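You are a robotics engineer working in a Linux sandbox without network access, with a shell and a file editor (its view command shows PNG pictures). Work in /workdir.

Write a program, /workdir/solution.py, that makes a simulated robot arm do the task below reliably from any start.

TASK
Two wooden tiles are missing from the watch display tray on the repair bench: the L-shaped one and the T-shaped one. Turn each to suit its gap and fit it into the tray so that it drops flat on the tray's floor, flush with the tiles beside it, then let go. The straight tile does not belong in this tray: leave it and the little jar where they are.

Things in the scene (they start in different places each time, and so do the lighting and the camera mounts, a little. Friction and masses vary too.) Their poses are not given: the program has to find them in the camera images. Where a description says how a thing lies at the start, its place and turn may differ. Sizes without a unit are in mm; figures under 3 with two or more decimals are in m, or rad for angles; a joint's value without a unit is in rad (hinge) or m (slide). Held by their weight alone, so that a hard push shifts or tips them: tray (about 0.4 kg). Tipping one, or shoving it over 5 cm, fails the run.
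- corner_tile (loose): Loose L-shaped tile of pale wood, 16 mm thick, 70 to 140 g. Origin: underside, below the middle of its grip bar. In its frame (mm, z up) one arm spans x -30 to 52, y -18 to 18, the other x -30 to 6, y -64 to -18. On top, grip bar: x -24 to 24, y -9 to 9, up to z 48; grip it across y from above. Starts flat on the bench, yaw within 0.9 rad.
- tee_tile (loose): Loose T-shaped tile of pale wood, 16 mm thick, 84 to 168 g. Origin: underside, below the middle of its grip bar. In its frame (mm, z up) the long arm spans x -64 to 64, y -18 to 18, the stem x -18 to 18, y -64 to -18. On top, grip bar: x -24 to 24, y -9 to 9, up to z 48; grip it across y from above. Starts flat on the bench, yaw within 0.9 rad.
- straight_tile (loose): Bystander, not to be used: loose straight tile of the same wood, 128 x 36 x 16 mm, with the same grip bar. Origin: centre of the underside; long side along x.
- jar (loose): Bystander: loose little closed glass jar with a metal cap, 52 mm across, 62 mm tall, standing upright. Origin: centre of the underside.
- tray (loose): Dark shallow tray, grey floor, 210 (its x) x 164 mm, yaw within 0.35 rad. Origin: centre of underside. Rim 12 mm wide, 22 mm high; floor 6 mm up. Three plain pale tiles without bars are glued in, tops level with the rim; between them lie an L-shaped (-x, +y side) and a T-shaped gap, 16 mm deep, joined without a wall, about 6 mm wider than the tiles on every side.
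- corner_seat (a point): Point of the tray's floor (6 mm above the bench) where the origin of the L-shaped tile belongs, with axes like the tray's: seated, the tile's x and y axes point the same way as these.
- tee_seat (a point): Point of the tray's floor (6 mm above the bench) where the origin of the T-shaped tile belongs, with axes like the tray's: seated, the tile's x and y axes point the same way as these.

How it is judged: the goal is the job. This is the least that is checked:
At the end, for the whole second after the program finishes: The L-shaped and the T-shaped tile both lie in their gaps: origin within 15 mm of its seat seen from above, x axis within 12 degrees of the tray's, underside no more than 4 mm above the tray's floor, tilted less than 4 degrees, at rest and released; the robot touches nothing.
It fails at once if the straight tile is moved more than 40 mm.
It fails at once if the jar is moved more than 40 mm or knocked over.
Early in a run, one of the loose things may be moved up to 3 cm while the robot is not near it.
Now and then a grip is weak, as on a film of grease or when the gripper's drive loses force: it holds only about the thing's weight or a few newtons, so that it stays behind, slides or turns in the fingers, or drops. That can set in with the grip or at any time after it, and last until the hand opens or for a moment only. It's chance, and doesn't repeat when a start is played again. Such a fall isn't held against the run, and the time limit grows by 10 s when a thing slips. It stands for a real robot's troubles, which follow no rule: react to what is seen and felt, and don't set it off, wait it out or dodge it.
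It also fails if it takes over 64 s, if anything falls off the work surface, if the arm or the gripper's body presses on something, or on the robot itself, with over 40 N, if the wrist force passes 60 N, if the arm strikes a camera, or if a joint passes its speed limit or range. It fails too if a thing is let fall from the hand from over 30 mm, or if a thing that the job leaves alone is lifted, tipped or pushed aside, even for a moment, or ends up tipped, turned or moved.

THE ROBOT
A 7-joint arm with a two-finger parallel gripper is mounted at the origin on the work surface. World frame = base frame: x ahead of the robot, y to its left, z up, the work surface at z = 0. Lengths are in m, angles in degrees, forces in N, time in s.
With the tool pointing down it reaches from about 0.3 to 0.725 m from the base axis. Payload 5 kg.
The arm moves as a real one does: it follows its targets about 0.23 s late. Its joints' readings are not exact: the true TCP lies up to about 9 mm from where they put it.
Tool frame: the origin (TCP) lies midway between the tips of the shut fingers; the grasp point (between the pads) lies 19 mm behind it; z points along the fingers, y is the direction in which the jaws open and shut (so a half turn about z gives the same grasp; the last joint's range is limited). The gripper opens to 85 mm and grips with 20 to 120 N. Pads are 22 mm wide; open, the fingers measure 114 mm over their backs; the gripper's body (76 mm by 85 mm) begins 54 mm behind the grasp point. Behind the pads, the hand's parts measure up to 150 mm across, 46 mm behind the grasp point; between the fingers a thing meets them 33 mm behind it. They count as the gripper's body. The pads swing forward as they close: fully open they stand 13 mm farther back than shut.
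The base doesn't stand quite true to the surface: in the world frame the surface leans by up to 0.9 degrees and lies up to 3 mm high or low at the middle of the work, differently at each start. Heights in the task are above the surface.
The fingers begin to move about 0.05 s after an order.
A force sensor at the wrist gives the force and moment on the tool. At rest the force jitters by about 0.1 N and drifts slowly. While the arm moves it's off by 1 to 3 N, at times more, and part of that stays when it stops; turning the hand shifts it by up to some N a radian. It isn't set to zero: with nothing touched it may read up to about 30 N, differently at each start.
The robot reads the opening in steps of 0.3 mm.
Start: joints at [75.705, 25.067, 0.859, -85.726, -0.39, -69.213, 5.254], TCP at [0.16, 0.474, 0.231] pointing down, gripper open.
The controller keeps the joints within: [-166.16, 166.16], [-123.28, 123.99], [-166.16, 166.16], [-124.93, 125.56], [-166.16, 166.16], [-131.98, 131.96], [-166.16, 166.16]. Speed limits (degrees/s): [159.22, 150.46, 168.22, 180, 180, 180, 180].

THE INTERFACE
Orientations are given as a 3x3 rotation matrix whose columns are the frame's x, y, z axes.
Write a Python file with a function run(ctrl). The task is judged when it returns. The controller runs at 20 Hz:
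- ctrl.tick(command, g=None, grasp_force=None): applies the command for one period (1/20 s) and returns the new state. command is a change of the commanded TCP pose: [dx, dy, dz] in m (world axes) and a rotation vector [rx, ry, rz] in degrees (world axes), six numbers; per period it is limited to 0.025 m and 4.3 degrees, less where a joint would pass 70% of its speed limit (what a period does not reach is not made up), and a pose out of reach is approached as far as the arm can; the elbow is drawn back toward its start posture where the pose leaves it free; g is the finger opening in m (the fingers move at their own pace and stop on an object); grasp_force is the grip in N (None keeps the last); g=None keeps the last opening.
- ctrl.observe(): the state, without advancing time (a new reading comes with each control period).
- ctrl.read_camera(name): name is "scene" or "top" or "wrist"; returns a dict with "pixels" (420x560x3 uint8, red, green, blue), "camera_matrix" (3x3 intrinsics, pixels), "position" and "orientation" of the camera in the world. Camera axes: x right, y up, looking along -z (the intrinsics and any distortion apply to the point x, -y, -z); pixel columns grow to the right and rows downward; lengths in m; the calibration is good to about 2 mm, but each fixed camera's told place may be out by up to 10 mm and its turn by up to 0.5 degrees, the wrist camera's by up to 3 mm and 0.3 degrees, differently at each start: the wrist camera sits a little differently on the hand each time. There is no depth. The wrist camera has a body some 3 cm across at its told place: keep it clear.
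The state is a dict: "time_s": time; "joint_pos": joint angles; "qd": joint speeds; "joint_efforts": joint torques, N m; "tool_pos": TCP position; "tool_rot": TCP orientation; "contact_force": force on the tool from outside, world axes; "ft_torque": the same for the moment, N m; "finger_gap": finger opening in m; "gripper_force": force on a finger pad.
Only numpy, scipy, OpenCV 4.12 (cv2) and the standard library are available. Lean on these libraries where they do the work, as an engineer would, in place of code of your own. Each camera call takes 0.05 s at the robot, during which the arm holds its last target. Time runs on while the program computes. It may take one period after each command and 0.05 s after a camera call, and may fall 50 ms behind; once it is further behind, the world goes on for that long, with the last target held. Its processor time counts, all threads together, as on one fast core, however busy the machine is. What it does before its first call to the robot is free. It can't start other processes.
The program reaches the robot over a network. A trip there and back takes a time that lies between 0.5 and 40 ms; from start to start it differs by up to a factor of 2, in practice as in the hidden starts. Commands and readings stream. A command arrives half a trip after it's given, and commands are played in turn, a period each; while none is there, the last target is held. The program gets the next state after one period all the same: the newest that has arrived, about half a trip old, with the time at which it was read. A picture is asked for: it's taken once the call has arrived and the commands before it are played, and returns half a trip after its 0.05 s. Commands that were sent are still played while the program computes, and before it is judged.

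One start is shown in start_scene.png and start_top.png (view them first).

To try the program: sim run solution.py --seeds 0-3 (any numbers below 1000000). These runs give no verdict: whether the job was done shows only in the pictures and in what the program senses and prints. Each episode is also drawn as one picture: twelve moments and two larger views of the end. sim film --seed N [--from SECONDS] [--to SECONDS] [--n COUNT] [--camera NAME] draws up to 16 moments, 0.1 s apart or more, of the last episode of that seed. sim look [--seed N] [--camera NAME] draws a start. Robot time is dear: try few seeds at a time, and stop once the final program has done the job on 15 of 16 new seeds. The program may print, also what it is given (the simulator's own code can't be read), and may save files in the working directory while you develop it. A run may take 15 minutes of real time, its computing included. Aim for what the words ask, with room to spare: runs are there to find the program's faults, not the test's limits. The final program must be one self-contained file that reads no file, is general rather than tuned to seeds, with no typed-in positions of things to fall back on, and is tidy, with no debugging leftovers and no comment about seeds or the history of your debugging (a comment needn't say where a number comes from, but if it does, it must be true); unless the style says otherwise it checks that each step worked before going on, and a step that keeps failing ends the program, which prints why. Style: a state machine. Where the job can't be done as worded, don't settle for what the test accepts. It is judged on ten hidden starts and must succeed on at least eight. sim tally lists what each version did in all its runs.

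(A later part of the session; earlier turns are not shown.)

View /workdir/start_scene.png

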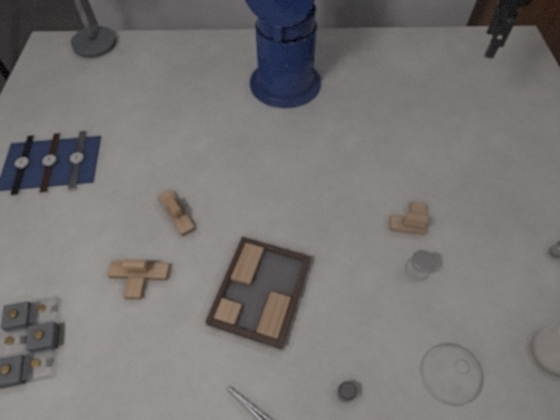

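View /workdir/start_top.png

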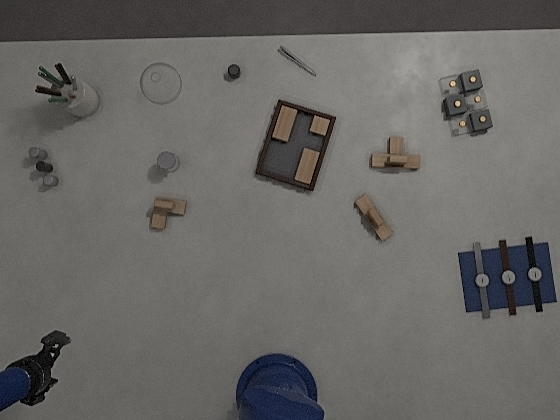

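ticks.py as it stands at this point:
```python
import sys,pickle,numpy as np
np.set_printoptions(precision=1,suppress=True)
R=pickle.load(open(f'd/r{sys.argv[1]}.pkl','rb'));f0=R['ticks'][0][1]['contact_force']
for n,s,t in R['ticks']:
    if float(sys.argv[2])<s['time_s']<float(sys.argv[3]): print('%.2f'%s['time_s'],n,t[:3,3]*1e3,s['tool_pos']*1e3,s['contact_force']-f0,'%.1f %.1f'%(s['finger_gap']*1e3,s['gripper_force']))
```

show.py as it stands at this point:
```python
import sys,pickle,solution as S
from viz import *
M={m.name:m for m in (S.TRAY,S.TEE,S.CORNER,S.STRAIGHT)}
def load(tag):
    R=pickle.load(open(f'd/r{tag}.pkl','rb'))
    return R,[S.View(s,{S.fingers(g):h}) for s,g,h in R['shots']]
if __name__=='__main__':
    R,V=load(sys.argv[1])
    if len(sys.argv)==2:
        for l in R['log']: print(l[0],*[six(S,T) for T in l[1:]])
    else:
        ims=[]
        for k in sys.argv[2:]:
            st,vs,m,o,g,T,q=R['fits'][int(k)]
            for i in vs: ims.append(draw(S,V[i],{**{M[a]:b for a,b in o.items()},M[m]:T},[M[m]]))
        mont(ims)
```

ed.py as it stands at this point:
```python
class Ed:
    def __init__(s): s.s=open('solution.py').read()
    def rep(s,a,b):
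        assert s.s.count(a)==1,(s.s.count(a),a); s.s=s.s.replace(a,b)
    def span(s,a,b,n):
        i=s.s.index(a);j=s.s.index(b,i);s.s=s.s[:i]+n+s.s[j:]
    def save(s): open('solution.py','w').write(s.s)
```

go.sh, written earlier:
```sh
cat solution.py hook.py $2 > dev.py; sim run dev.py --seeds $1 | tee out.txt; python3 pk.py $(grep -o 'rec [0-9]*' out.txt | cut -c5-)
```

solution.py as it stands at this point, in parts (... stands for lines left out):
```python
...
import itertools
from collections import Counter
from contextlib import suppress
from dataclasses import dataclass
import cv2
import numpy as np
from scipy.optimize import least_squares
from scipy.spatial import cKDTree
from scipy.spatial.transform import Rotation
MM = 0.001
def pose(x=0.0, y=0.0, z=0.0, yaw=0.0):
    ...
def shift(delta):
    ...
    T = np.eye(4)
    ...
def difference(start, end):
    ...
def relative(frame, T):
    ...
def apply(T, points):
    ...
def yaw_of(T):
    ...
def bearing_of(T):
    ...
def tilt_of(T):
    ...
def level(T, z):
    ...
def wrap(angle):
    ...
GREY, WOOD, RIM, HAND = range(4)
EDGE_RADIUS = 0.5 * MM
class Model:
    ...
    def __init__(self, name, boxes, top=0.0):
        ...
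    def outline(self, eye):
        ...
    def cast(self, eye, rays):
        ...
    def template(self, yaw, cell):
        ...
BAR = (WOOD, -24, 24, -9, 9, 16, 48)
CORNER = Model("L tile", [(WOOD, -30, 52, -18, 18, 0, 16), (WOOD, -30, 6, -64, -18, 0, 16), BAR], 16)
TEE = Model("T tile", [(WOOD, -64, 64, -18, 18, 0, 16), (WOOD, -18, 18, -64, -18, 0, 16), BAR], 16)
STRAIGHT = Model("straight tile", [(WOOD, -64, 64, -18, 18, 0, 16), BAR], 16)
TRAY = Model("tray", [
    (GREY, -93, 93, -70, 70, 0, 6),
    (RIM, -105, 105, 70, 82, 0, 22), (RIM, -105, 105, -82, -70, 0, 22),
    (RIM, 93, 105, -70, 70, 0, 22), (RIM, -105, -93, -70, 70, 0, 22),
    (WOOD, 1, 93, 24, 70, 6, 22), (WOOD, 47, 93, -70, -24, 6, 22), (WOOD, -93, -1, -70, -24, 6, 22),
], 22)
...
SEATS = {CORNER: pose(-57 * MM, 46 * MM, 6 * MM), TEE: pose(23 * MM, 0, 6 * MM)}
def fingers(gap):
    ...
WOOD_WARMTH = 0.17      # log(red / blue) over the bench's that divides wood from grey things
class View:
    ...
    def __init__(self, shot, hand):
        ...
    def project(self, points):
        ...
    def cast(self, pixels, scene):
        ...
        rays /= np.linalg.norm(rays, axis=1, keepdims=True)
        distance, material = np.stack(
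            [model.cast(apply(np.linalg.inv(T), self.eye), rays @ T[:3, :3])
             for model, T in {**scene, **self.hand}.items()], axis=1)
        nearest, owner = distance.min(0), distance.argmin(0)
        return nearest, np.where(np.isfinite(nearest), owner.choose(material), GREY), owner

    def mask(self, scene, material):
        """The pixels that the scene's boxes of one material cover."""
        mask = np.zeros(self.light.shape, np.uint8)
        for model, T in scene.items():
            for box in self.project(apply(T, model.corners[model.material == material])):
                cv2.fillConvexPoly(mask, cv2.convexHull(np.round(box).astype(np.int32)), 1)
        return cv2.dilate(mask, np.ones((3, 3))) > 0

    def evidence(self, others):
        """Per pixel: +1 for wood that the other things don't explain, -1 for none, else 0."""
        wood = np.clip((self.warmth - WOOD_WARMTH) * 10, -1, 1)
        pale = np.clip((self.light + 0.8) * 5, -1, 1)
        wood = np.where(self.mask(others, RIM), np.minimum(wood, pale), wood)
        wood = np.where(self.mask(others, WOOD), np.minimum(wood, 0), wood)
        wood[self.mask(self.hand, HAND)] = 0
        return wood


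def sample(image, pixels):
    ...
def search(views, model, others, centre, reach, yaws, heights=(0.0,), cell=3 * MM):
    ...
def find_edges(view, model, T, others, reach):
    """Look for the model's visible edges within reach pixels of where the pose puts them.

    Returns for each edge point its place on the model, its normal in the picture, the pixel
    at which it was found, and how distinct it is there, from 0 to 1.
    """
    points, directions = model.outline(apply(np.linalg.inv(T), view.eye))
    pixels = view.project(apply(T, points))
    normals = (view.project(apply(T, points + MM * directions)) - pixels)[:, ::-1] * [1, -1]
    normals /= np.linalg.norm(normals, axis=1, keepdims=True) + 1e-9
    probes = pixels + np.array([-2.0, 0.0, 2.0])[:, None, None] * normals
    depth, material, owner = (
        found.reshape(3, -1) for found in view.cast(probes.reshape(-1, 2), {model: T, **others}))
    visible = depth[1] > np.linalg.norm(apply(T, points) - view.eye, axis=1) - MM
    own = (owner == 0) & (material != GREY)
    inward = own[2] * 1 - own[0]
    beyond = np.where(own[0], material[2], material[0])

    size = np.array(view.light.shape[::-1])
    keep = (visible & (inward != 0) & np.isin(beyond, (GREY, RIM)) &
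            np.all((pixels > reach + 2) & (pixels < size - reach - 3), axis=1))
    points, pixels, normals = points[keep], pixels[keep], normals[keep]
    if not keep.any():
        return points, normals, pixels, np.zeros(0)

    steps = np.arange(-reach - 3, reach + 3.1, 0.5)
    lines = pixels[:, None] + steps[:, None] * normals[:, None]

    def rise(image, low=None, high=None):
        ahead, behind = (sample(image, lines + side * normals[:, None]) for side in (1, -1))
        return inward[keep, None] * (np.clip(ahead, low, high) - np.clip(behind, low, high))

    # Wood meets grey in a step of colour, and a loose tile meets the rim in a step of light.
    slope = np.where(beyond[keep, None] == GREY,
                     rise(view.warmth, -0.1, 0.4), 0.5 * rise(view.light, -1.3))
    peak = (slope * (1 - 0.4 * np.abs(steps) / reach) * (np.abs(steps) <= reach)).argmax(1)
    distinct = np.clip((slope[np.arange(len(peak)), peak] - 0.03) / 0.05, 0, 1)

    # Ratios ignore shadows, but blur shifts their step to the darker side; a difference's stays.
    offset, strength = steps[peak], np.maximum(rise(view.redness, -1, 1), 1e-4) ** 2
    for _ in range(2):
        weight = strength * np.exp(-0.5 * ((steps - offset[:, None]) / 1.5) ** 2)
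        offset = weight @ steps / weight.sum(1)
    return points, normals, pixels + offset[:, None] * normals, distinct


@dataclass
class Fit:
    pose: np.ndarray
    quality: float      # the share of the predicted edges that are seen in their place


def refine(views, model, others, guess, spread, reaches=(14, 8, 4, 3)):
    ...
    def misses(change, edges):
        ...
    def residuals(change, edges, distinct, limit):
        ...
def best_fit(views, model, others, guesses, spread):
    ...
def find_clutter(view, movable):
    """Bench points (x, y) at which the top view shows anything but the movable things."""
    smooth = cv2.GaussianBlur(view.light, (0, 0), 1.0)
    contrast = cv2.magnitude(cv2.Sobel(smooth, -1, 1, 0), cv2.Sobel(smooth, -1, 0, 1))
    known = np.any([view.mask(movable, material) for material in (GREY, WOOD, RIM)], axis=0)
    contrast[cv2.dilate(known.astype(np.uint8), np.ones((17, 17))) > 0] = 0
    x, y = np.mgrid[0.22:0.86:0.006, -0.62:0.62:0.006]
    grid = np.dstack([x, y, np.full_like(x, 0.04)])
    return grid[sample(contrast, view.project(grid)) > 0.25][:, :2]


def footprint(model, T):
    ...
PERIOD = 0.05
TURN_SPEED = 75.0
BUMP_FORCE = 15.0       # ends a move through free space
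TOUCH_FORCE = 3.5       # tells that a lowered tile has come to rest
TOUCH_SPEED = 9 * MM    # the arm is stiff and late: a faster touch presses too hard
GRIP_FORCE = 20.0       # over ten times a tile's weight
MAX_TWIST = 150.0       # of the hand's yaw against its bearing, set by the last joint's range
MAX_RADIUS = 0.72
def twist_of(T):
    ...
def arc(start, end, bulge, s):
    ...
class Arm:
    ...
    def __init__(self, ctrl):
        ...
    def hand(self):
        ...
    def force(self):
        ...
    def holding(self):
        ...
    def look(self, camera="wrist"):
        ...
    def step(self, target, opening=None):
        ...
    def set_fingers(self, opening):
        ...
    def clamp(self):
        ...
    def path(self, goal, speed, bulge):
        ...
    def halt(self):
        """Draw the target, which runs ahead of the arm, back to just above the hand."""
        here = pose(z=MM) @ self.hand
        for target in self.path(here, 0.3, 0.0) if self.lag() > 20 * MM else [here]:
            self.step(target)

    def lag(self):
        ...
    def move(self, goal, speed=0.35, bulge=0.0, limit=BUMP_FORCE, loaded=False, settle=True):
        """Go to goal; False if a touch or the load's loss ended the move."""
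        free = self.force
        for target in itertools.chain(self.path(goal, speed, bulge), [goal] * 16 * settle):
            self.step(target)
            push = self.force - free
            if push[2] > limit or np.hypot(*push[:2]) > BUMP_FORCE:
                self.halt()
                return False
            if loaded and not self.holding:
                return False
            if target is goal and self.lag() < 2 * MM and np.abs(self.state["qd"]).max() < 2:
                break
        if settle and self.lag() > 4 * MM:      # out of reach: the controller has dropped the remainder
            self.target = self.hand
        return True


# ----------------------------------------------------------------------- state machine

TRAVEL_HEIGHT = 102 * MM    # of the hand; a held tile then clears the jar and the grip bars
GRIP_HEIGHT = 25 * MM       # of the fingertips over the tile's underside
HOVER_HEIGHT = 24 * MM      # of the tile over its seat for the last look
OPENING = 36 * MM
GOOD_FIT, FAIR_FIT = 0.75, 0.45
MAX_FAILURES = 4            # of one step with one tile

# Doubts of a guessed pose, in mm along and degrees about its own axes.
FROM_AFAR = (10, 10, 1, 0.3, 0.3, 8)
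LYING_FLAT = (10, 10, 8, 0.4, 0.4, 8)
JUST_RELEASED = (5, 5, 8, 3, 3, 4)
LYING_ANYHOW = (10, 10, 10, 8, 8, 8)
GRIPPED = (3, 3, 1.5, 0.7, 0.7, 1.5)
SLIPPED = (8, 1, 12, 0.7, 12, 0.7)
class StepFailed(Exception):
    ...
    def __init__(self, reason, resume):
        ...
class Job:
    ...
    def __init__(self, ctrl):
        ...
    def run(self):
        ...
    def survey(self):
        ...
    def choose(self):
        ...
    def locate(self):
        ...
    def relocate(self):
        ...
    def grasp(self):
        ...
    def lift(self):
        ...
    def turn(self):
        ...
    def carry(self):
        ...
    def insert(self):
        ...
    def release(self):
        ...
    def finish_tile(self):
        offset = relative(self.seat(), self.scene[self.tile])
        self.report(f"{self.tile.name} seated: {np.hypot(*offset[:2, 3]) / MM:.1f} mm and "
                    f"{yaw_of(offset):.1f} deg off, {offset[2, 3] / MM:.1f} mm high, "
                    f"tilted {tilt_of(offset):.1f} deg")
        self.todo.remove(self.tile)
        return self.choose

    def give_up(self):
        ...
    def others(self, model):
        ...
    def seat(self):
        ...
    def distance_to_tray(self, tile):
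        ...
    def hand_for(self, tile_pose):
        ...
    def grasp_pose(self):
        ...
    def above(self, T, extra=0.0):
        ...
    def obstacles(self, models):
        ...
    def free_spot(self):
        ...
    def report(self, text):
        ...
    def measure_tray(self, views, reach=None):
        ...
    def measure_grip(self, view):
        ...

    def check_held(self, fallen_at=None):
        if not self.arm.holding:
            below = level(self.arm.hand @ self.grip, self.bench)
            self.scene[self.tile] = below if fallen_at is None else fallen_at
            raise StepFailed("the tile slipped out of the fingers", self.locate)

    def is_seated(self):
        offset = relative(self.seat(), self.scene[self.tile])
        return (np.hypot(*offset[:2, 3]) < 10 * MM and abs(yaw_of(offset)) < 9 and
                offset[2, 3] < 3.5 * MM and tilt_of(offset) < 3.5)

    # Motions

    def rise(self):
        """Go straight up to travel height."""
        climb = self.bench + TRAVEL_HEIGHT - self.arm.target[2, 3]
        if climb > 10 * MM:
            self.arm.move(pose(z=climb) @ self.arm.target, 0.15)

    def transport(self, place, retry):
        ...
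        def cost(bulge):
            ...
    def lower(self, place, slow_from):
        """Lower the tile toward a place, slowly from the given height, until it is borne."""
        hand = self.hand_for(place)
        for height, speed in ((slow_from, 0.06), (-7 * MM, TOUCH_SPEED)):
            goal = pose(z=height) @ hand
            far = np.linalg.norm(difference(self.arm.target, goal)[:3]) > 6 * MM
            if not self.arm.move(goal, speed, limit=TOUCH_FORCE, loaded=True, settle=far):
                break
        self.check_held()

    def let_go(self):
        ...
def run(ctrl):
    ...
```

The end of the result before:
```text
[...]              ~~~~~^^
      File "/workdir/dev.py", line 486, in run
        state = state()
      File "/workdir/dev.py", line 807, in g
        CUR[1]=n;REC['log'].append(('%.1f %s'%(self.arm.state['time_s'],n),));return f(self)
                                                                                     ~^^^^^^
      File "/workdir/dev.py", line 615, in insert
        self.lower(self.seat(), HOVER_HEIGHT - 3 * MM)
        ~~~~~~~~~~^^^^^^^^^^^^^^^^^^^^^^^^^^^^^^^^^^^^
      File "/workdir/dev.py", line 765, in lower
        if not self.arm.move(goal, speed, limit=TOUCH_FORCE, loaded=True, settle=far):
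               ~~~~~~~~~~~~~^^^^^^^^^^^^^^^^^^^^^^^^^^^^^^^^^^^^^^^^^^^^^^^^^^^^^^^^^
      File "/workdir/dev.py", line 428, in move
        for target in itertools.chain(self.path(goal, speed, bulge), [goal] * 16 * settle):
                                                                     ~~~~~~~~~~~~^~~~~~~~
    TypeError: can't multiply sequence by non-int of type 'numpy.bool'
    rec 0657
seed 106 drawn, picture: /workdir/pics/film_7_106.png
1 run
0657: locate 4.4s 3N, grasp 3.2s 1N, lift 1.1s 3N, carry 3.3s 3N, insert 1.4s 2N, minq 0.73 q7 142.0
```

```bash
cd /workdir; python3 ticks.py 0262 6.8 9.05; python3 show.py 0262 | sed -n 6,18p; sed -i 's/\[goal\] \* 16 \* settle)/[goal] * (16 if settle else 0))/' solution.py; sh go.sh 106
```

```text
6.83 grasp [576.8 260.5  24.1] [576.8 260.5  23.2] [-0.9  0.8 -0.2] 36.0 0.0
6.88 grasp [576.8 260.5  24.6] [577.  260.6  23.6] [-0.8  1.   0.1] 36.0 0.0
6.93 grasp [576.8 260.5  25.1] [577.4 260.7  24.2] [-1.1  0.9  0. ] 36.0 0.0
6.98 grasp [576.8 260.5  25.6] [577.8 261.   24.7] [-0.8  0.7  0.1] 36.0 0.0
7.03 grasp [576.8 260.5  26.1] [578.1 261.3  25. ] [-0.5  0.8 -0. ] 30.1 0.0
7.08 grasp [576.8 260.5  26.6] [578.4 261.6  25.3] [-0.8  0.7  0.5] 22.6 0.1
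7.13 grasp [576.8 260.5  27.1] [578.7 261.8  25.6] [-1.   1.2  0.4] 17.6 20.9
7.18 grasp [576.8 260.5  27.6] [578.7 261.9  25.9] [-0.9  0.6 -0.7] 17.6 20.9
7.23 grasp [576.8 260.5  28.1] [578.8 261.9  26.2] [-0.8  0.5 -0.9] 17.6 20.9
7.28 grasp [576.8 260.5  28.6] [578.7 261.9  26.6] [-0.5  0.6 -0.9] 17.6 20.9
7.33 grasp [576.8 260.5  29.1] [578.1 261.5  27.2] [-1.1  0.7 -0.9] 17.6 20.9
7.38 lift [576.8 260.5  29.9] [577.9 261.4  27.8] [-1.   0.7 -0.7] 17.6 20.9
7.43 lift [576.8 260.5  32.7] [577.8 261.3  28.4] [-0.6  0.9 -0.6] 17.6 20.9
7.48 lift [576.8 260.5  37.6] [577.6 261.2  29. ] [-0.9  0.9 -1. ] 17.6 20.9
7.53 lift [576.8 260.5  43.3] [577.3 261.   29.9] [-0.9  0.7 -1.6] 17.6 20.9
7.58 lift [576.8 260.5  49. ] [576.9 260.8  31.4] [-1.1  0.6 -1.3] 17.6 20.9
7.63 lift [576.8 260.5  54.7] [576.5 260.6  34. ] [-1.   0.9 -1.5] 17.6 20.9
7.68 lift [576.8 260.5  60.4] [576.2 260.5  37.6] [-0.8 -0.  -1.1] 17.6 20.9
7.73 lift [576.8 260.5  66.1] [576.  260.3  42.2] [-1.1  0.6 -0.6] 17.6 20.9
7.78 lift [576.8 260.5  71.8] [575.7 260.2  47.4] [-1.   0.1 -0.7] 17.6 20.9
7.83 lift [576.8 260.5  77.5] [575.4 260.   52.8] [-1.4  1.1 -0.5] 17.6 20.9
7.88 lift [576.8 260.5  83.2] [574.9 259.7  58.2] [-0.8  0.9 -1.2] 17.6 20.9
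7.93 lift [576.8 260.5  88.9] [574.5 259.6  63.7] [-1.1  0.4 -0.6] 17.6 20.9
7.98 lift [576.8 260.5  94.6] [574.9 259.8  69.5] [-1.2  0.6 -0.5] 17.6 20.9
8.03 lift [576.8 260.5  99.5] [575.6 260.1  75.5] [-1.2  1.2 -1. ] 17.6 20.9
8.08 lift [576.8 260.5 102.4] [576.2 260.5  81.4] [-1.   0.9 -0.6] 17.6 20.9
8.13 lift [576.8 260.5 103.2] [576.6 260.7  87. ] [-0.6  1.  -0.8] 17.6 20.9
8.18 lift [576.8 260.5 103.2] [577.  260.8  92.2] [-0.6  0.8 -0.8] 17.6 20.9
8.23 lift [576.8 260.5 103.2] [577.3 261.   96.4] [-0.9  1.2 -1. ] 17.6 20.9
8.28 lift [576.8 260.5 103.2] [577.5 261.1  99.5] [-1.2  1.  -0.3] 17.6 20.9
8.33 lift [576.8 260.5 103.2] [577.5 261.1 101.4] [-0.9  0.7 -0.5] 17.6 20.9
8.38 lift [576.8 260.5 103.2] [577.3 261.  102.3] [-0.9  0.7 -0.4] 17.6 20.9
8.43 lift [576.8 260.5 103.2] [577.  260.9 102.5] [-0.8  1.  -0.9] 17.6 20.9
8.54 carry [576.8 260.4 103.2] [576.8 260.7 102.5] [-1.   0.9 -1.1] 17.6 20.9
8.59 carry [576.4 260.  103.2] [576.8 260.8 102.6] [-0.8  0.8 -1. ] 17.6 20.9
8.64 carry [575.5 259.  103.2] [577.  260.8 102.8] [-1.1  0.8 -1. ] 17.6 20.9
8.69 carry [573.9 257.1 103.2] [577.3 260.9 103.2] [-1.   0.7 -1.3] 17.6 20.9
8.74 carry [571.3 254.1 103.2] [577.7 260.9 104. ] [-0.9  0.7 -1.3] 17.6 20.9
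8.79 carry [567.8 250.1 103.2] [577.7 260.4 104.8] [ 0.7  1.7 -1.1] 17.6 20.7
8.84 carry [563.5 245.2 103.2] [575.6 258.6 104.9] [-0.2  0.6 -0.3] 17.6 20.7
8.89 carry [558.7 239.6 103.2] [573.  256.2 104.5] [-0.9  0.4 -1. ] 17.9 8.7
8.94 carry [553.6 233.8 103.2] [570.3 253.4 104. ] [-1.1  1.1 -1. ] 17.9 7.0
8.99 carry [548.5 227.9 103.2] [567.  249.8 103.7] [-0.7  0.9 -0.6] 17.9 3.9
9.04 carry [543.3 221.9 103.2] [563.2 245.5 103.6] [-0.4  0.7 -0.4] 12.3 0.0
0.1 locate
  #4 fit L tile q0.90 [578.3 261.1   1.2  -0.1   0.  -95. ] [   5.6   15.6 -101.7    0.     0.2    0.6]
4.0 grasp
  #5 fit L tile q0.85 [577.9 261.    1.   -0.5   0.2 -94.8] [  0.6  -1.  -75.7  -0.4   0.2   0.1]
7.3 lift
  #6 fit L tile q0.84 [578.8 259.5  79.5  -0.1   0.4 -94.8] [  1.    2.1 -23.1  -0.1   0.5   0.1]
8.5 carry
9.0 locate
  #7 fit L tile q0.85 [557.5 258.9   1.4  -0.1   0.  -73.1] [ -15.1   -7.4 -103.1   -0.2    0.1   12.1]
10.2 grasp
  #8 fit L tile q0.88 [556.8 259.2   1.3  -0.4   0.2 -73.1] [ -1.3  -1.1 -76.7  -0.3   0.3   0.2]
12.8 lift
  #9 fit L tile q0.81 [559.3 258.7  77.2  -0.4   0.1 -73. ] [ -0.1   2.1 -25.9  -0.4   0.3   0.2]
seed 106: ran (59.98 s, 1.73 s of it while the program computed)
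  peaks (forces smoothed over 0.04 s; joint_speed as a share of its limit): {'wrist_N': 15.82, 'joint_speed': 0.39}
  printed:
     18.4 s  L tile seated: 0.5 mm and 0.2 deg off, 1.1 mm high, tilted 1.1 deg
     46.9 s  release failed: the tile does not look seated
     58.6 s  T tile seated: 4.5 mm and -0.0 deg off, 3.4 mm high, tilted 2.6 deg
     58.6 s  both tiles are seated
    rec 0657
seed 106 drawn, picture: /workdir/pics/film_8_106.png
1 run
0657: locate 4.4s 2N, grasp 3.2s 2N, lift 1.1s 2N, carry 3.3s 3N, insert 4.0s 7N, release 1.4s 5N, locate 2.1s 2N, grasp 2.3s 7N, lift 1.1s 6N, turn 6.2s 12N, locate 3.8s 2N, grasp 3.0s 2N, lift 1.1s 2N, carry 2.9s 2N, insert 3.9s 5N, release 1.3s 2N, relocate 2.1s 2N, grasp 3.0s 8N, lift 0.9s 3N, carry 0.4s 1N, insert 2.9s 13N, release 1.2s 16N, minq 0.44 q7 142.0
```

```bash
cd /workdir; python3 show.py 0657 | sed -n '6,$p'; python3 show.py 0657 23 24 25 26 27 29 30
```

View /workdir/m.png

```text
0.1 locate
  #4 fit L tile q0.86 [ 643.2 -227.6    2.8    0.     0.  -154.1] [  -8.2    1.3 -100.2    0.1    0.2   -0. ]
4.9 grasp
  #5 fit L tile q0.87 [ 643.  -227.7    3.3   -0.1    0.1 -154.1] [  0.1   0.3 -74.4  -0.1   0.2  -0. ]
8.2 lift
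  #6 fit L tile q0.91 [ 640.8 -227.1   80.4    0.1    0.5 -154.2] [  1.2  -0.1 -23.8   0.1   0.6  -0. ]
9.3 carry
  #7 fit tray q0.72 [572.3  71.7   3.8   0.2  -0.3  -1.6] [  64.2  -40.3 -101.5    0.3   -0.2   -0.1]
  #8 fit L tile q0.87 [510.6 113.7  81.9   0.    0.6  -1.8] [  1.5   0.  -23.4   0.    0.6  -0.2]
12.7 insert
  #9 fit tray q0.79 [572.3  71.8   5.7   0.   -0.1  -1.4] [ 58.1 -46.3 -52.6  -0.1   0.9   0. ]
  #10 fit L tile q0.87 [516.6 119.4  35.1   0.3  -0.5  -1.3] [  1.8   0.  -22.3   0.2   0.5   0.1]
  #11 fit L tile q0.91 [517.7 119.6  13.8   0.1  -0.3  -1.7] [  2.7   0.3 -21.4   0.2   0.4  -0.2]
17.0 release
  #12 fit tray q0.69 [572.5  72.    3.4   0.2  -0.5  -1.6] [  58.   -45.9 -104.6    0.3    0.2   -0. ]
  #13 fit L tile q0.84 [517.2 119.7  10.2   0.6   0.6  -1.4] [  1.6   0.3 -97.    0.7   1.3   0.2]
18.4 locate
  #14 fit T tile q0.97 [ 618.2  358.8    7.5   -0.1    0.2 -145. ] [ -3.3 -20.4 -98.6  -0.1   0.1 179.2]
20.6 grasp
  #15 fit T tile q0.95 [ 618.2  359.1    8.2   -0.2    0.8 -144.8] [  -0.4    0.1  -75.5   -0.1    0.6 -179.8]
23.0 lift
  #16 fit T tile q0.80 [ 618.2  358.9   83.2    0.1    0.3 -145. ] [  0.4  -0.3 -25.8   0.1   0.3 179.9]
24.2 turn
  #17 fit T tile q0.79 [544.4 372.9  86.4   0.1   0.5 -85.4] [   0.2    0.   -25.5    0.     0.4 -179.9]
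30.4 locate
  #18 fit T tile q0.97 [545.2 374.7   7.6   0.2   0.2 -85.8] [  -1.5    0.5 -102.6    0.2    0.2   -0.2]
34.2 grasp
  #19 fit T tile q0.96 [545.1 374.7   7.9   0.5   0.5 -85.9] [ -0.6   1.  -72.2   0.5   0.5  -0.1]
37.3 lift
  #20 fit T tile q0.91 [544.8 374.2  85.5  -0.2   0.1 -86.1] [  0.4   0.2 -23.4  -0.2   0.2  -0.2]
38.4 carry
  #21 fit tray q0.85 [572.5  71.4   5.1  -0.1  -0.3  -1.5] [ -20.6   -0.1 -106.1   -0.1   -0.3   -0.2]
  #22 fit T tile q0.77 [593.9  71.1  87.6  -0.1   0.2  -1.7] [  0.8   0.1 -23.7  -0.    0.2  -0.4]
41.3 insert
  #23 fit tray q0.82 [572.4  71.5   5.   -0.1  -0.5  -1.5] [-20.9   0.4 -53.8   0.1  -0.   -0.4]
  #24 fit T tile q0.82 [594.6  71.4  36.8  -0.4  -0.2  -1.4] [  1.5   0.6 -22.1  -0.2   0.2  -0.3]
  #25 fit T tile q0.67 [594.6  71.5  13.4  -0.1  -0.7  -2.2] [  0.4   0.9 -21.1  -0.3   0.1  -0.9]
  #26 BEST T tile q0.73 [596.1  71.2  12.8  -0.1  -2.2  -1.7] [  1.9   0.6 -21.7  -0.2  -1.5  -0.5]
45.5 release
  #27 fit tray q0.78 [572.6  71.5   4.8   0.   -0.4  -1.5] [ -22.3   -0.5 -101.3   -0.1    0.4   -0.3]
  #28 fit T tile q0.68 [595.9  71.5  14.9   3.1  -1.8  -1.5] [  1.2   0.  -91.5   3.   -1.1  -0.3]
46.9 relocate
  #29 fit tray q0.78 [573.5  71.6   4.1   0.1  -0.8  -1.4] [   8.3  -42.5 -133.5    0.1   -0.7    0.2]
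  #30 BEST T tile q0.63 [595.7  71.7  19.    9.1   2.1  -1.3] [  30.5  -41.8 -118.6    9.1    2.2    0.3]
49.2 grasp
  #31 fit T tile q0.62 [595.1  71.4  19.8   8.7   2.2  -1.5] [ -0.4  -0.9 -75.   -0.4   0.1  -0.2]
52.6 lift
  #32 fit T tile q0.73 [596.3  66.8  78.3  -0.   -0.   -1.8] [  0.9  -2.5 -27.1  -0.2  -0.   -0.4]
  #33 BEST T tile q0.71 [596.2  66.8  78.2   0.    1.   -1.8] [  0.7  -2.4 -27.1  -0.1   1.   -0.4]
53.6 carry
  #34 fit tray q0.83 [572.5  71.4   5.2  -0.1  -0.3  -1.5] [ -23.5   -1.6 -102.2   -0.    -0.1   -0.3]
  #35 fit T tile q0.76 [596.3  69.3  80.2  -0.3   0.8  -1.6] [  0.6  -3.3 -27.2  -0.3   0.9  -0.5]
54.2 insert
  #36 fit tray q0.81 [572.4  71.7   5.1  -0.1  -0.4  -1.5] [-23.7  -2.8 -58.2  -0.2   0.9  -0.6]
  #37 fit T tile q0.84 [596.2  71.2  37.4  -0.4  -0.5  -1.6] [  0.8  -2.8 -26.5  -0.5   0.8  -0.7]
  #38 fit T tile q0.44 [593.   74.8  18.6   0.1  -0.4  -0.8] [ -2.    0.6 -27.   -0.4   0.9   0.1]
  #39 BEST T tile q0.66 [591.7  73.3  10.4  -0.1   1.4  -1.3] [ -3.4  -1.  -35.2  -0.6   2.7  -0.4]
57.2 release
  #40 fit tray q0.77 [572.6  71.4   5.   -0.   -0.4  -1.5] [ -23.6   -5.3 -100.8   -0.5    1.    -0.7]
  #41 fit T tile q0.67 [592.9  74.5  14.5   1.7   1.6  -1.5] [ -3.1  -1.9 -91.8   1.2   2.9  -0.7]
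```

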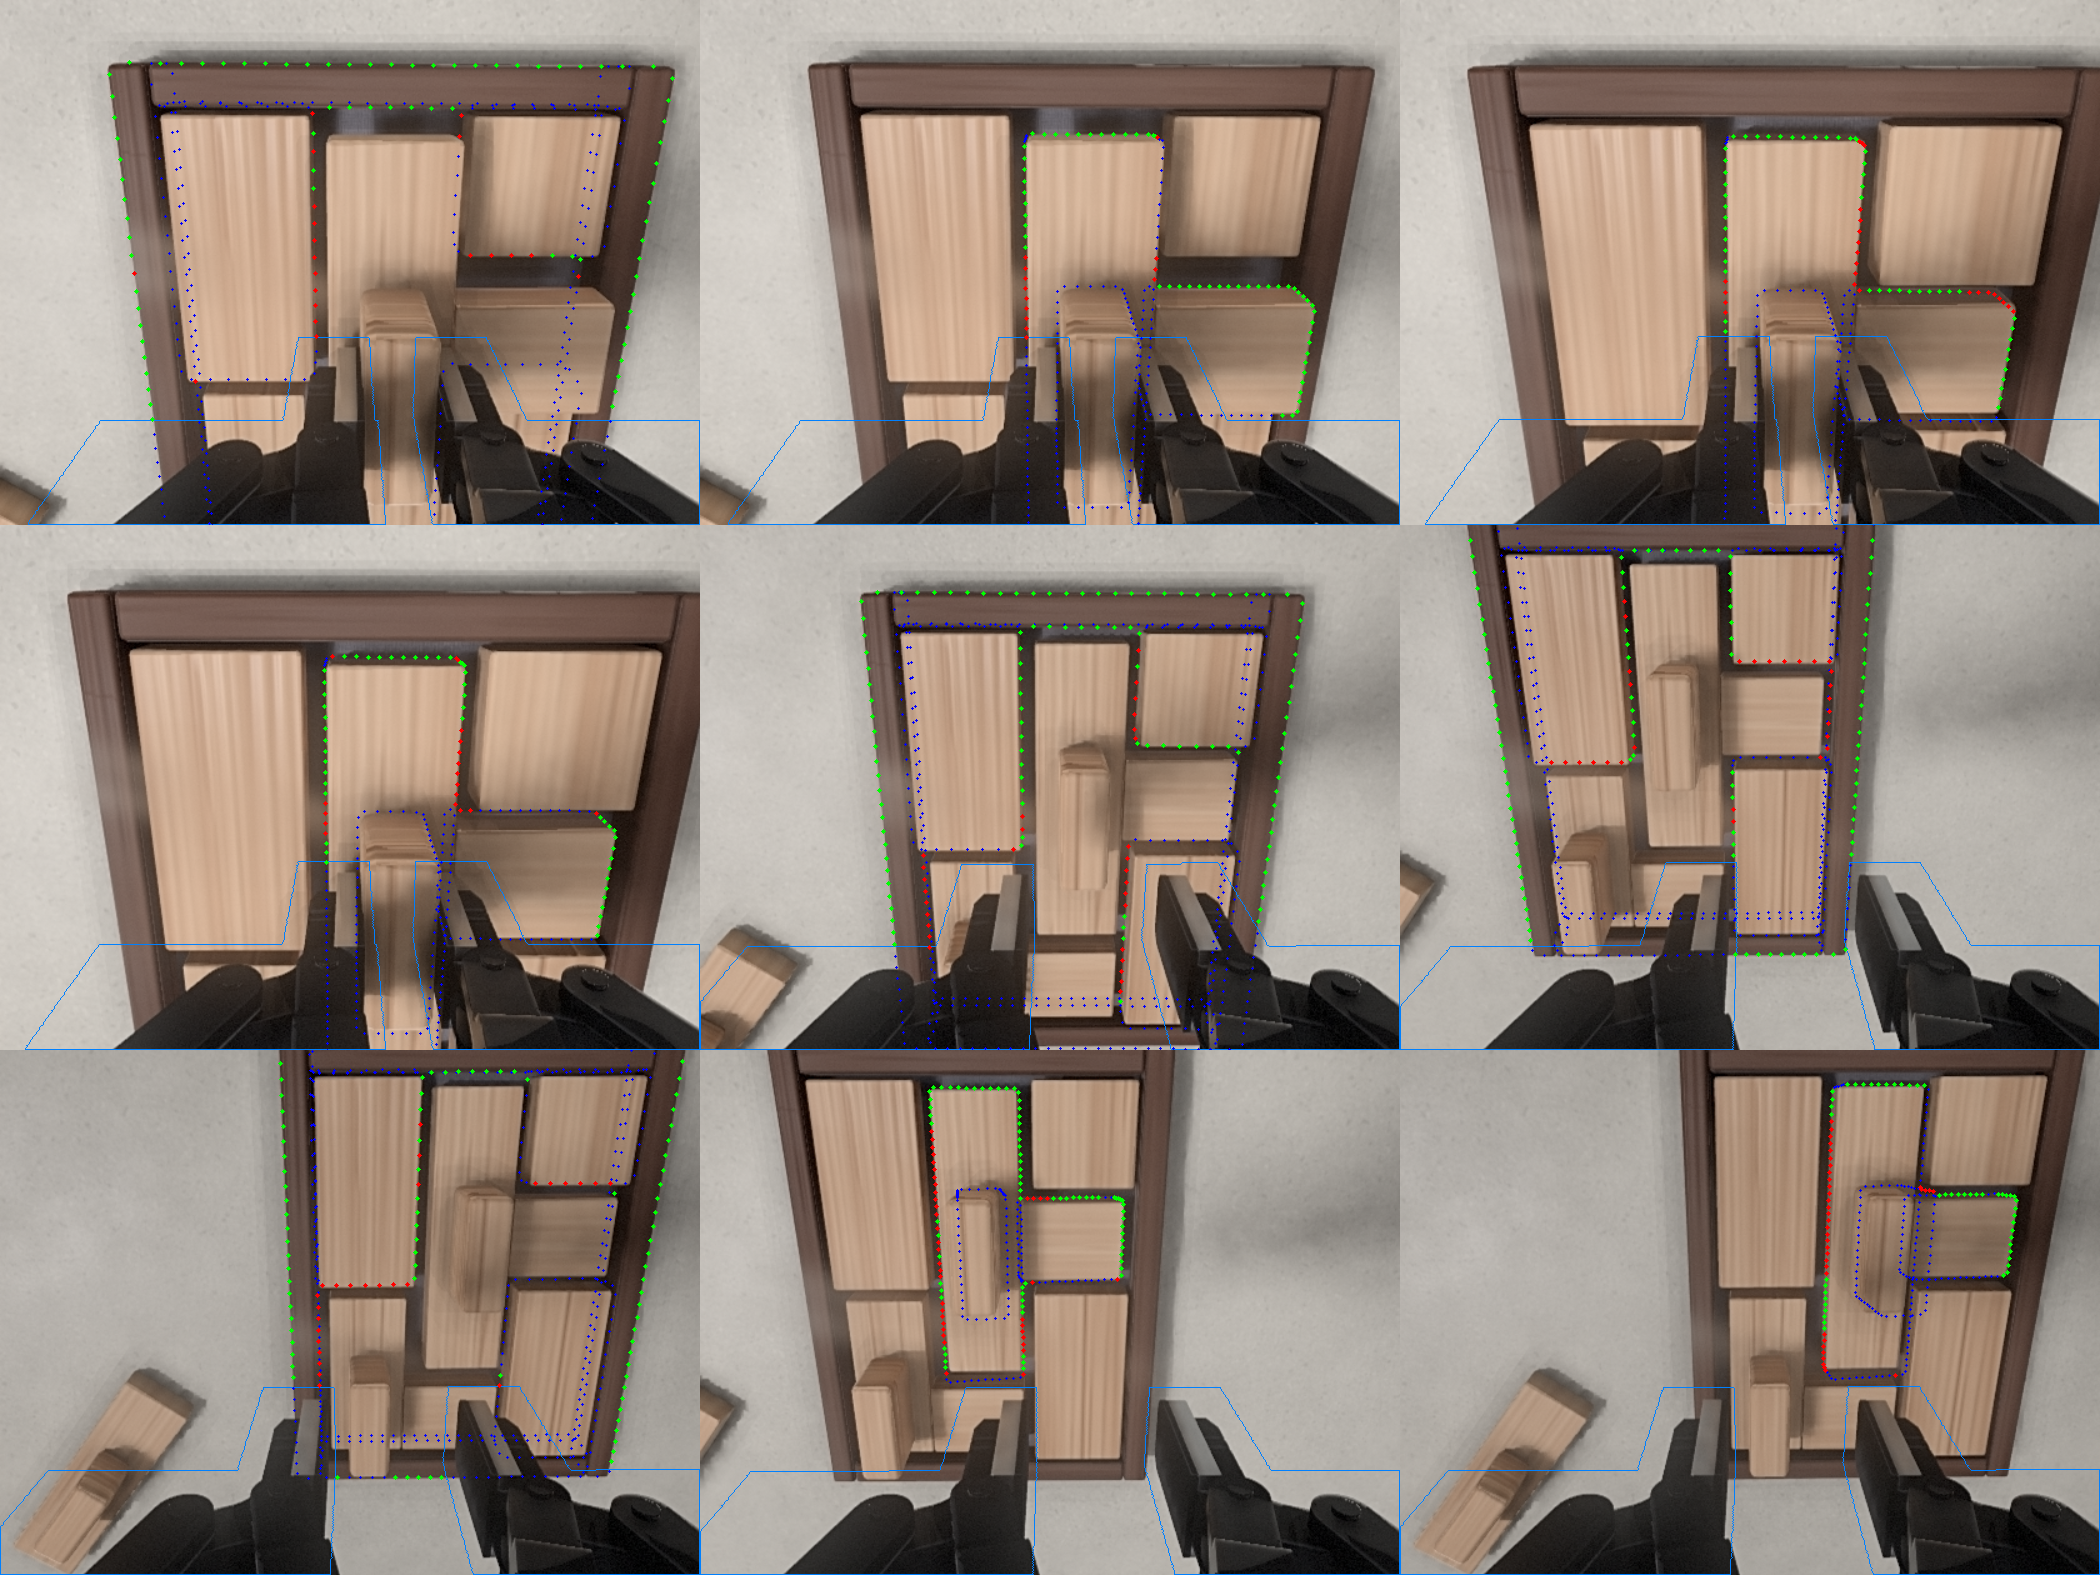

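```bash
cd /workdir; cp d/r0657.pkl d/rA.pkl; python3 - <<'E'
from ed import *
e=Ed()
e.rep('np.isin(beyond, (GREY, RIM))','(beyond != HAND)')
e.rep('points, pixels, normals = points[keep], pixels[keep], normals[keep]','points, pixels, normals, inward, beyond = (\n        values[keep] for values in (points, pixels, normals, inward, beyond))')
e.span('    def rise(image','@dataclass','''    def rise(image):
        ahead, behind = (np.clip(sample(image, lines + side * normals[:, None]), -0.1, 0.45)
                         for side in (1, -1))
        return np.maximum(inward[:, None] * (ahead - behind), 1e-4)

    # Warmth, a ratio, shows wood against grey even in shadow, but blur shifts its step to the
    # darker side. Redness, a difference, also shows it against dark wood, and in the true place.
    redness = rise(view.redness)
    slope = redness + 0.6 * rise(view.warmth) * (beyond[:, None] == GREY)
    peak = (slope * (1 - 0.4 * np.abs(steps) / reach) * (np.abs(steps) <= reach)).argmax(1)
    distinct = np.clip((slope[np.arange(len(peak)), peak] - 0.02) / 0.03, 0, 1)
    offset = steps[peak]
    for _ in range(2):
        weight = redness ** 2 * np.exp(-0.5 * ((steps - offset[:, None]) / 1.5) ** 2)
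        offset = weight @ steps / weight.sum(1)
    found = pixels + offset[:, None] * normals
    keep = (beyond != WOOD) | (distinct > 0.7)      # wood before wood need not show an edge
    return points[keep], normals[keep], found[keep], distinct[keep]


''')
e.rep('def mask(self, scene, material):\n        """The pixels that the scene\'s boxes of one material','def mask(self, scene, *materials):\n        """The pixels that the scene\'s boxes of the given materials')
e.rep('model.material == material]','np.isin(model.material, materials)]')
e.rep('self.mask(others, RIM)','self.mask(others, RIM, GREY)')
e.rep('np.any([view.mask(movable, material) for material in (GREY, WOOD, RIM)], axis=0)','view.mask(movable, GREY, WOOD, RIM)')
e.save()
E
cat > t5.py <<'E'
from show import *
for tag in sys.argv[1:]:
  R,V=load(tag)
  for k,(st,vs,m,o,g,T,q) in enumerate(R['fits']):
    o={M[a]:b for a,b in o.items()};vv=[V[i] for i in vs];mo=M[m]
    if st in('survey','locate'): continue
    if m=='tray': f=S.refine(vv,mo,o,g,S.LYING_FLAT)
    elif st=='release': f=S.refine(vv,mo,o,g,S.JUST_RELEASED,(8,4,3))
    elif st=='relocate':
        ms=S.search(vv,mo,o,g[:2,3],.09,S.yaw_of(g)+np.arange(-60,61,6),o[S.TRAY][2,3]+np.array([4,14,26])*.001)
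        f=S.best_fit(vv,mo,o,[T@S.shift([0,0,0,*l,0]) for _,T in ms for l in ((0,0),(14,0),(-14,0),(0,14),(0,-14))],S.LYING_ANYHOW)
    else: f=S.refine(vv,mo,o,g,S.GRIPPED)
    print(k,st,m,'%.2f'%q,six(S,T),'-> %.2f'%f.quality,six(S,f.pose))
E
python3 t5.py A
```

```text
5 grasp L tile 0.87 [ 643.  -227.7    3.3   -0.1    0.1 -154.1] -> 0.93 [ 643.  -227.6    3.2   -0.1    0.1 -154.2]
6 lift L tile 0.91 [ 640.8 -227.1   80.4    0.1    0.5 -154.2] -> 0.96 [ 640.7 -227.2   80.5    0.1    0.5 -154.2]
7 carry tray 0.72 [572.3  71.7   3.8   0.2  -0.3  -1.6] -> 0.74 [572.3  71.7   3.8   0.2  -0.3  -1.7]
8 carry L tile 0.87 [510.6 113.7  81.9   0.    0.6  -1.8] -> 0.91 [510.5 113.6  81.5  -0.    0.7  -1.7]
9 insert tray 0.79 [572.3  71.8   5.7   0.   -0.1  -1.4] -> 0.80 [572.3  71.8   5.7   0.   -0.1  -1.4]
10 insert L tile 0.87 [516.6 119.4  35.1   0.3  -0.5  -1.3] -> 0.93 [516.5 119.4  34.9   0.3  -0.5  -1.3]
11 insert L tile 0.91 [517.7 119.6  13.8   0.1  -0.3  -1.7] -> 0.93 [517.7 119.7  13.4   0.1  -0.3  -1.8]
12 release tray 0.69 [572.5  72.    3.4   0.2  -0.5  -1.6] -> 0.68 [572.5  72.    3.6   0.2  -0.5  -1.6]
13 release L tile 0.84 [517.2 119.7  10.2   0.6   0.6  -1.4] -> 0.85 [518.  119.9  12.5   1.2  -3.7  -1.6]
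15 grasp T tile 0.95 [ 618.2  359.1    8.2   -0.2    0.8 -144.8] -> 1.00 [ 618.1  359.1    8.3   -0.3    0.9 -144.8]
16 lift T tile 0.80 [ 618.2  358.9   83.2    0.1    0.3 -145. ] -> 0.98 [ 618.2  358.8   83.4   -0.     0.2 -144.7]
17 turn T tile 0.79 [544.4 372.9  86.4   0.1   0.5 -85.4] -> 0.89 [544.5 372.9  86.9  -0.1   0.4 -85.1]
19 grasp T tile 0.96 [545.1 374.7   7.9   0.5   0.5 -85.9] -> 0.98 [545.1 374.7   7.9   0.5   0.5 -85.9]
20 lift T tile 0.91 [544.8 374.2  85.5  -0.2   0.1 -86.1] -> 0.96 [544.8 374.2  85.6  -0.2   0.1 -86.1]
21 carry tray 0.85 [572.5  71.4   5.1  -0.1  -0.3  -1.5] -> 0.89 [572.5  71.4   5.1  -0.1  -0.3  -1.5]
22 carry T tile 0.77 [593.9  71.1  87.6  -0.1   0.2  -1.7] -> 0.85 [593.8  71.   87.4  -0.1   0.3  -1.6]
23 insert tray 0.82 [572.4  71.5   5.   -0.1  -0.5  -1.5] -> 0.86 [572.4  71.6   5.1  -0.2  -0.4  -1.6]
24 insert T tile 0.82 [594.6  71.4  36.8  -0.4  -0.2  -1.4] -> 0.68 [594.4  71.1  37.   -0.4  -0.3  -1.1]
25 insert T tile 0.67 [594.6  71.5  13.4  -0.1  -0.7  -2.2] -> 0.77 [594.6  70.8  14.4  -0.5  -0.6  -1.5]
26 insert T tile 0.73 [596.1  71.2  12.8  -0.1  -2.2  -1.7] -> 0.57 [596.9  69.6  37.4  -0.6  -0.3  -1.4]
27 release tray 0.78 [572.6  71.5   4.8   0.   -0.4  -1.5] -> 0.83 [572.5  71.4   5.    0.   -0.3  -1.5]
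28 release T tile 0.68 [595.9  71.5  14.9   3.1  -1.8  -1.5] -> 0.78 [595.8  70.5  15.7  -2.   -2.5  -1.4]
29 relocate tray 0.78 [573.5  71.6   4.1   0.1  -0.8  -1.4] -> 0.90 [573.2  71.6   4.1   0.2  -0.9  -1.5]
30 relocate T tile 0.63 [595.7  71.7  19.    9.1   2.1  -1.3] -> 0.85 [595.8  70.4  10.3  -0.4   2.6  -1.5]
31 grasp T tile 0.62 [595.1  71.4  19.8   8.7   2.2  -1.5] -> 0.71 [594.9  71.4  19.2   8.6   2.1  -1.4]
32 lift T tile 0.73 [596.3  66.8  78.3  -0.   -0.   -1.8] -> 0.78 [596.2  66.5  77.9   0.1  -0.   -1.9]
33 lift T tile 0.71 [596.2  66.8  78.2   0.    1.   -1.8] -> 0.54 [589.6  67.8  19.6   8.7   2.1  -1.1]
34 carry tray 0.83 [572.5  71.4   5.2  -0.1  -0.3  -1.5] -> 0.89 [572.5  71.5   5.2  -0.1  -0.3  -1.5]
35 carry T tile 0.76 [596.3  69.3  80.2  -0.3   0.8  -1.6] -> 0.84 [596.3  69.2  80.   -0.3   0.8  -1.6]
36 insert tray 0.81 [572.4  71.7   5.1  -0.1  -0.4  -1.5] -> 0.91 [572.4  71.8   5.2  -0.1  -0.4  -1.6]
37 insert T tile 0.84 [596.2  71.2  37.4  -0.4  -0.5  -1.6] -> 0.71 [596.1  71.   37.8  -0.5  -0.4  -1.5]
38 insert T tile 0.44 [593.   74.8  18.6   0.1  -0.4  -0.8] -> 0.63 [592.9  74.5  16.8   0.5  -0.6  -0.6]
39 insert T tile 0.66 [591.7  73.3  10.4  -0.1   1.4  -1.3] -> 0.40 [595.2  71.3  40.5  -1.1  -0.6  -0.2]
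40 release tray 0.77 [572.6  71.4   5.   -0.   -0.4  -1.5] -> 0.84 [572.6  71.3   5.2  -0.   -0.3  -1.5]
41 release T tile 0.67 [592.9  74.5  14.5   1.7   1.6  -1.5] -> 0.89 [592.6  73.8  12.    0.2   2.5  -1.7]
```

```bash
cd /workdir; python3 - <<'E'
from ed import *
e=Ed()
e.span('    def is_seated','    # Motions','''    def is_seated(self):
        """A tile that has not dropped into its gap has a corner on a ledge 16 mm high."""
        offset = relative(self.seat(), self.scene[self.tile])
        underside = self.tile.corners[self.tile.corners[..., 2] == 0]
        return (np.hypot(*offset[:2, 3]) < 11 * MM and abs(yaw_of(offset)) < 10 and
                apply(offset, underside)[:, 2].max() < 9 * MM)

''')
e.span('        offset = relative(self.seat(), self.scene[self.tile])\n        self.report(','        self.todo.remove','''        offset = relative(self.seat(), self.scene[self.tile])
        self.report(f"{self.tile.name} seated, {np.hypot(*offset[:2, 3]) / MM:.1f} mm and "
                    f"{abs(yaw_of(offset)):.1f} degrees from the middle of its gap")
''')
e.rep('''            self.step(target)
            push''','''            before = self.hand
            self.step(target)
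            push''')
e.rep('''            if target is goal and self.lag() < 2 * MM and np.abs(self.state["qd"]).max() < 2:
''','''            stride, swing = np.linalg.norm(difference(before, self.hand).reshape(2, 3), axis=1)
            if target is goal and self.lag() < 2.5 * MM and stride < 0.6 * MM and swing < 0.15:
''')
e.rep('(slow_from, 0.06)','(slow_from, 0.08)')
e.rep('GOOD_FIT, FAIR_FIT = 0.75, 0.45','GOOD_FIT, FAIR_FIT = 0.65, 0.45')
e.save()
E
cat > inj.py <<'E'

_ins=Job.insert;DONE=set()
OFF={CORNER:[(14,-8,10),(-10,52,-20),(-45,10,15),(-3,11,0)],TEE:[(10,-85,15),(14,-9,-8),(30,-25,30),(3,-10,0)]}
def insert(self):
    if self.tile in DONE: return _ins(self)
    DONE.add(self.tile);CUR[1]='inject';REC['log'].append(('INJECT',))
    x,y,a=OFF[self.tile][CASE];P=self.seat()@pose(x*MM,y*MM,0,a)
    self.arm.move(self.above(self.hand_for(P)));self.lower(P,21*MM)
    return self.release
Job.insert=insert
E
for c in 0 1; do (echo "CASE=$c"; cat inj.py) > i.py; sh go.sh $((102+c)) i.py; done
```

```text
seed 102: ran (56.28 s, 2.18 s of it while the program computed)
  peaks (forces smoothed over 0.04 s; joint_speed as a share of its limit): {'wrist_N': 29.87, 'joint_speed': 0.36}
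  printed:
     15.1 s  release failed: the tile does not look seated
     29.2 s  T tile seated, 0.5 mm and 0.0 degrees from the middle of its gap
     41.9 s  release failed: the tile does not look seated
     54.9 s  L tile seated, 0.6 mm and 0.1 degrees from the middle of its gap
     54.9 s  both tiles are seated
    rec 7108
seed 102 drawn, picture: /workdir/pics/film_9_102.png
1 run
7108: locate 3.6s 2N, grasp 2.8s 2N, lift 1.1s 2N, carry 1.9s 2N, inject 3.9s 35N, release 1.2s 30N, relocate 2.5s 2N, grasp 2.9s 3N, lift 1.1s 2N, carry 1.4s 2N, insert 3.7s 29N, release 1.3s 30N, locate 1.9s 2N, grasp 2.4s 9N, lift 1.1s 8N, carry 3.0s 3N, inject 2.7s 8N, release 1.2s 11N, relocate 2.0s 2N, grasp 2.9s 1N, lift 1.2s 2N, carry 0.8s 1N, insert 3.7s 16N, release 1.3s 19N, minq 0.58 q7 33.0
seed 103: ran (54.78 s, 1.93 s of it while the program computed)
  peaks (forces smoothed over 0.04 s; joint_speed as a share of its limit): {'wrist_N': 30.59, 'joint_speed': 0.36}
  printed:
     14.8 s  release failed: the tile does not look seated
     28.6 s  L tile seated, 0.5 mm and 0.6 degrees from the middle of its gap
     40.8 s  release failed: the tile does not look seated
     53.4 s  T tile seated, 1.0 mm and 0.0 degrees from the middle of its gap
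     53.4 s  both tiles are seated
    rec 5442
seed 103 drawn, picture: /workdir/pics/film_10_103.png
1 run
5442: locate 3.8s 2N, grasp 2.6s 3N, lift 1.1s 2N, carry 2.1s 3N, inject 3.3s 9N, release 1.2s 11N, relocate 2.1s 1N, grasp 2.9s 7N, lift 1.2s 4N, carry 1.2s 2N, insert 4.0s 24N, release 1.3s 29N, locate 2.1s 2N, grasp 2.5s 6N, lift 1.1s 5N, carry 2.2s 4N, inject 2.6s 5N, release 1.2s 5N, relocate 1.9s 2N, grasp 2.8s 1N, lift 1.1s 2N, carry 0.8s 2N, insert 3.6s 10N, release 1.3s 15N, minq 0.07 q7 44.0
```

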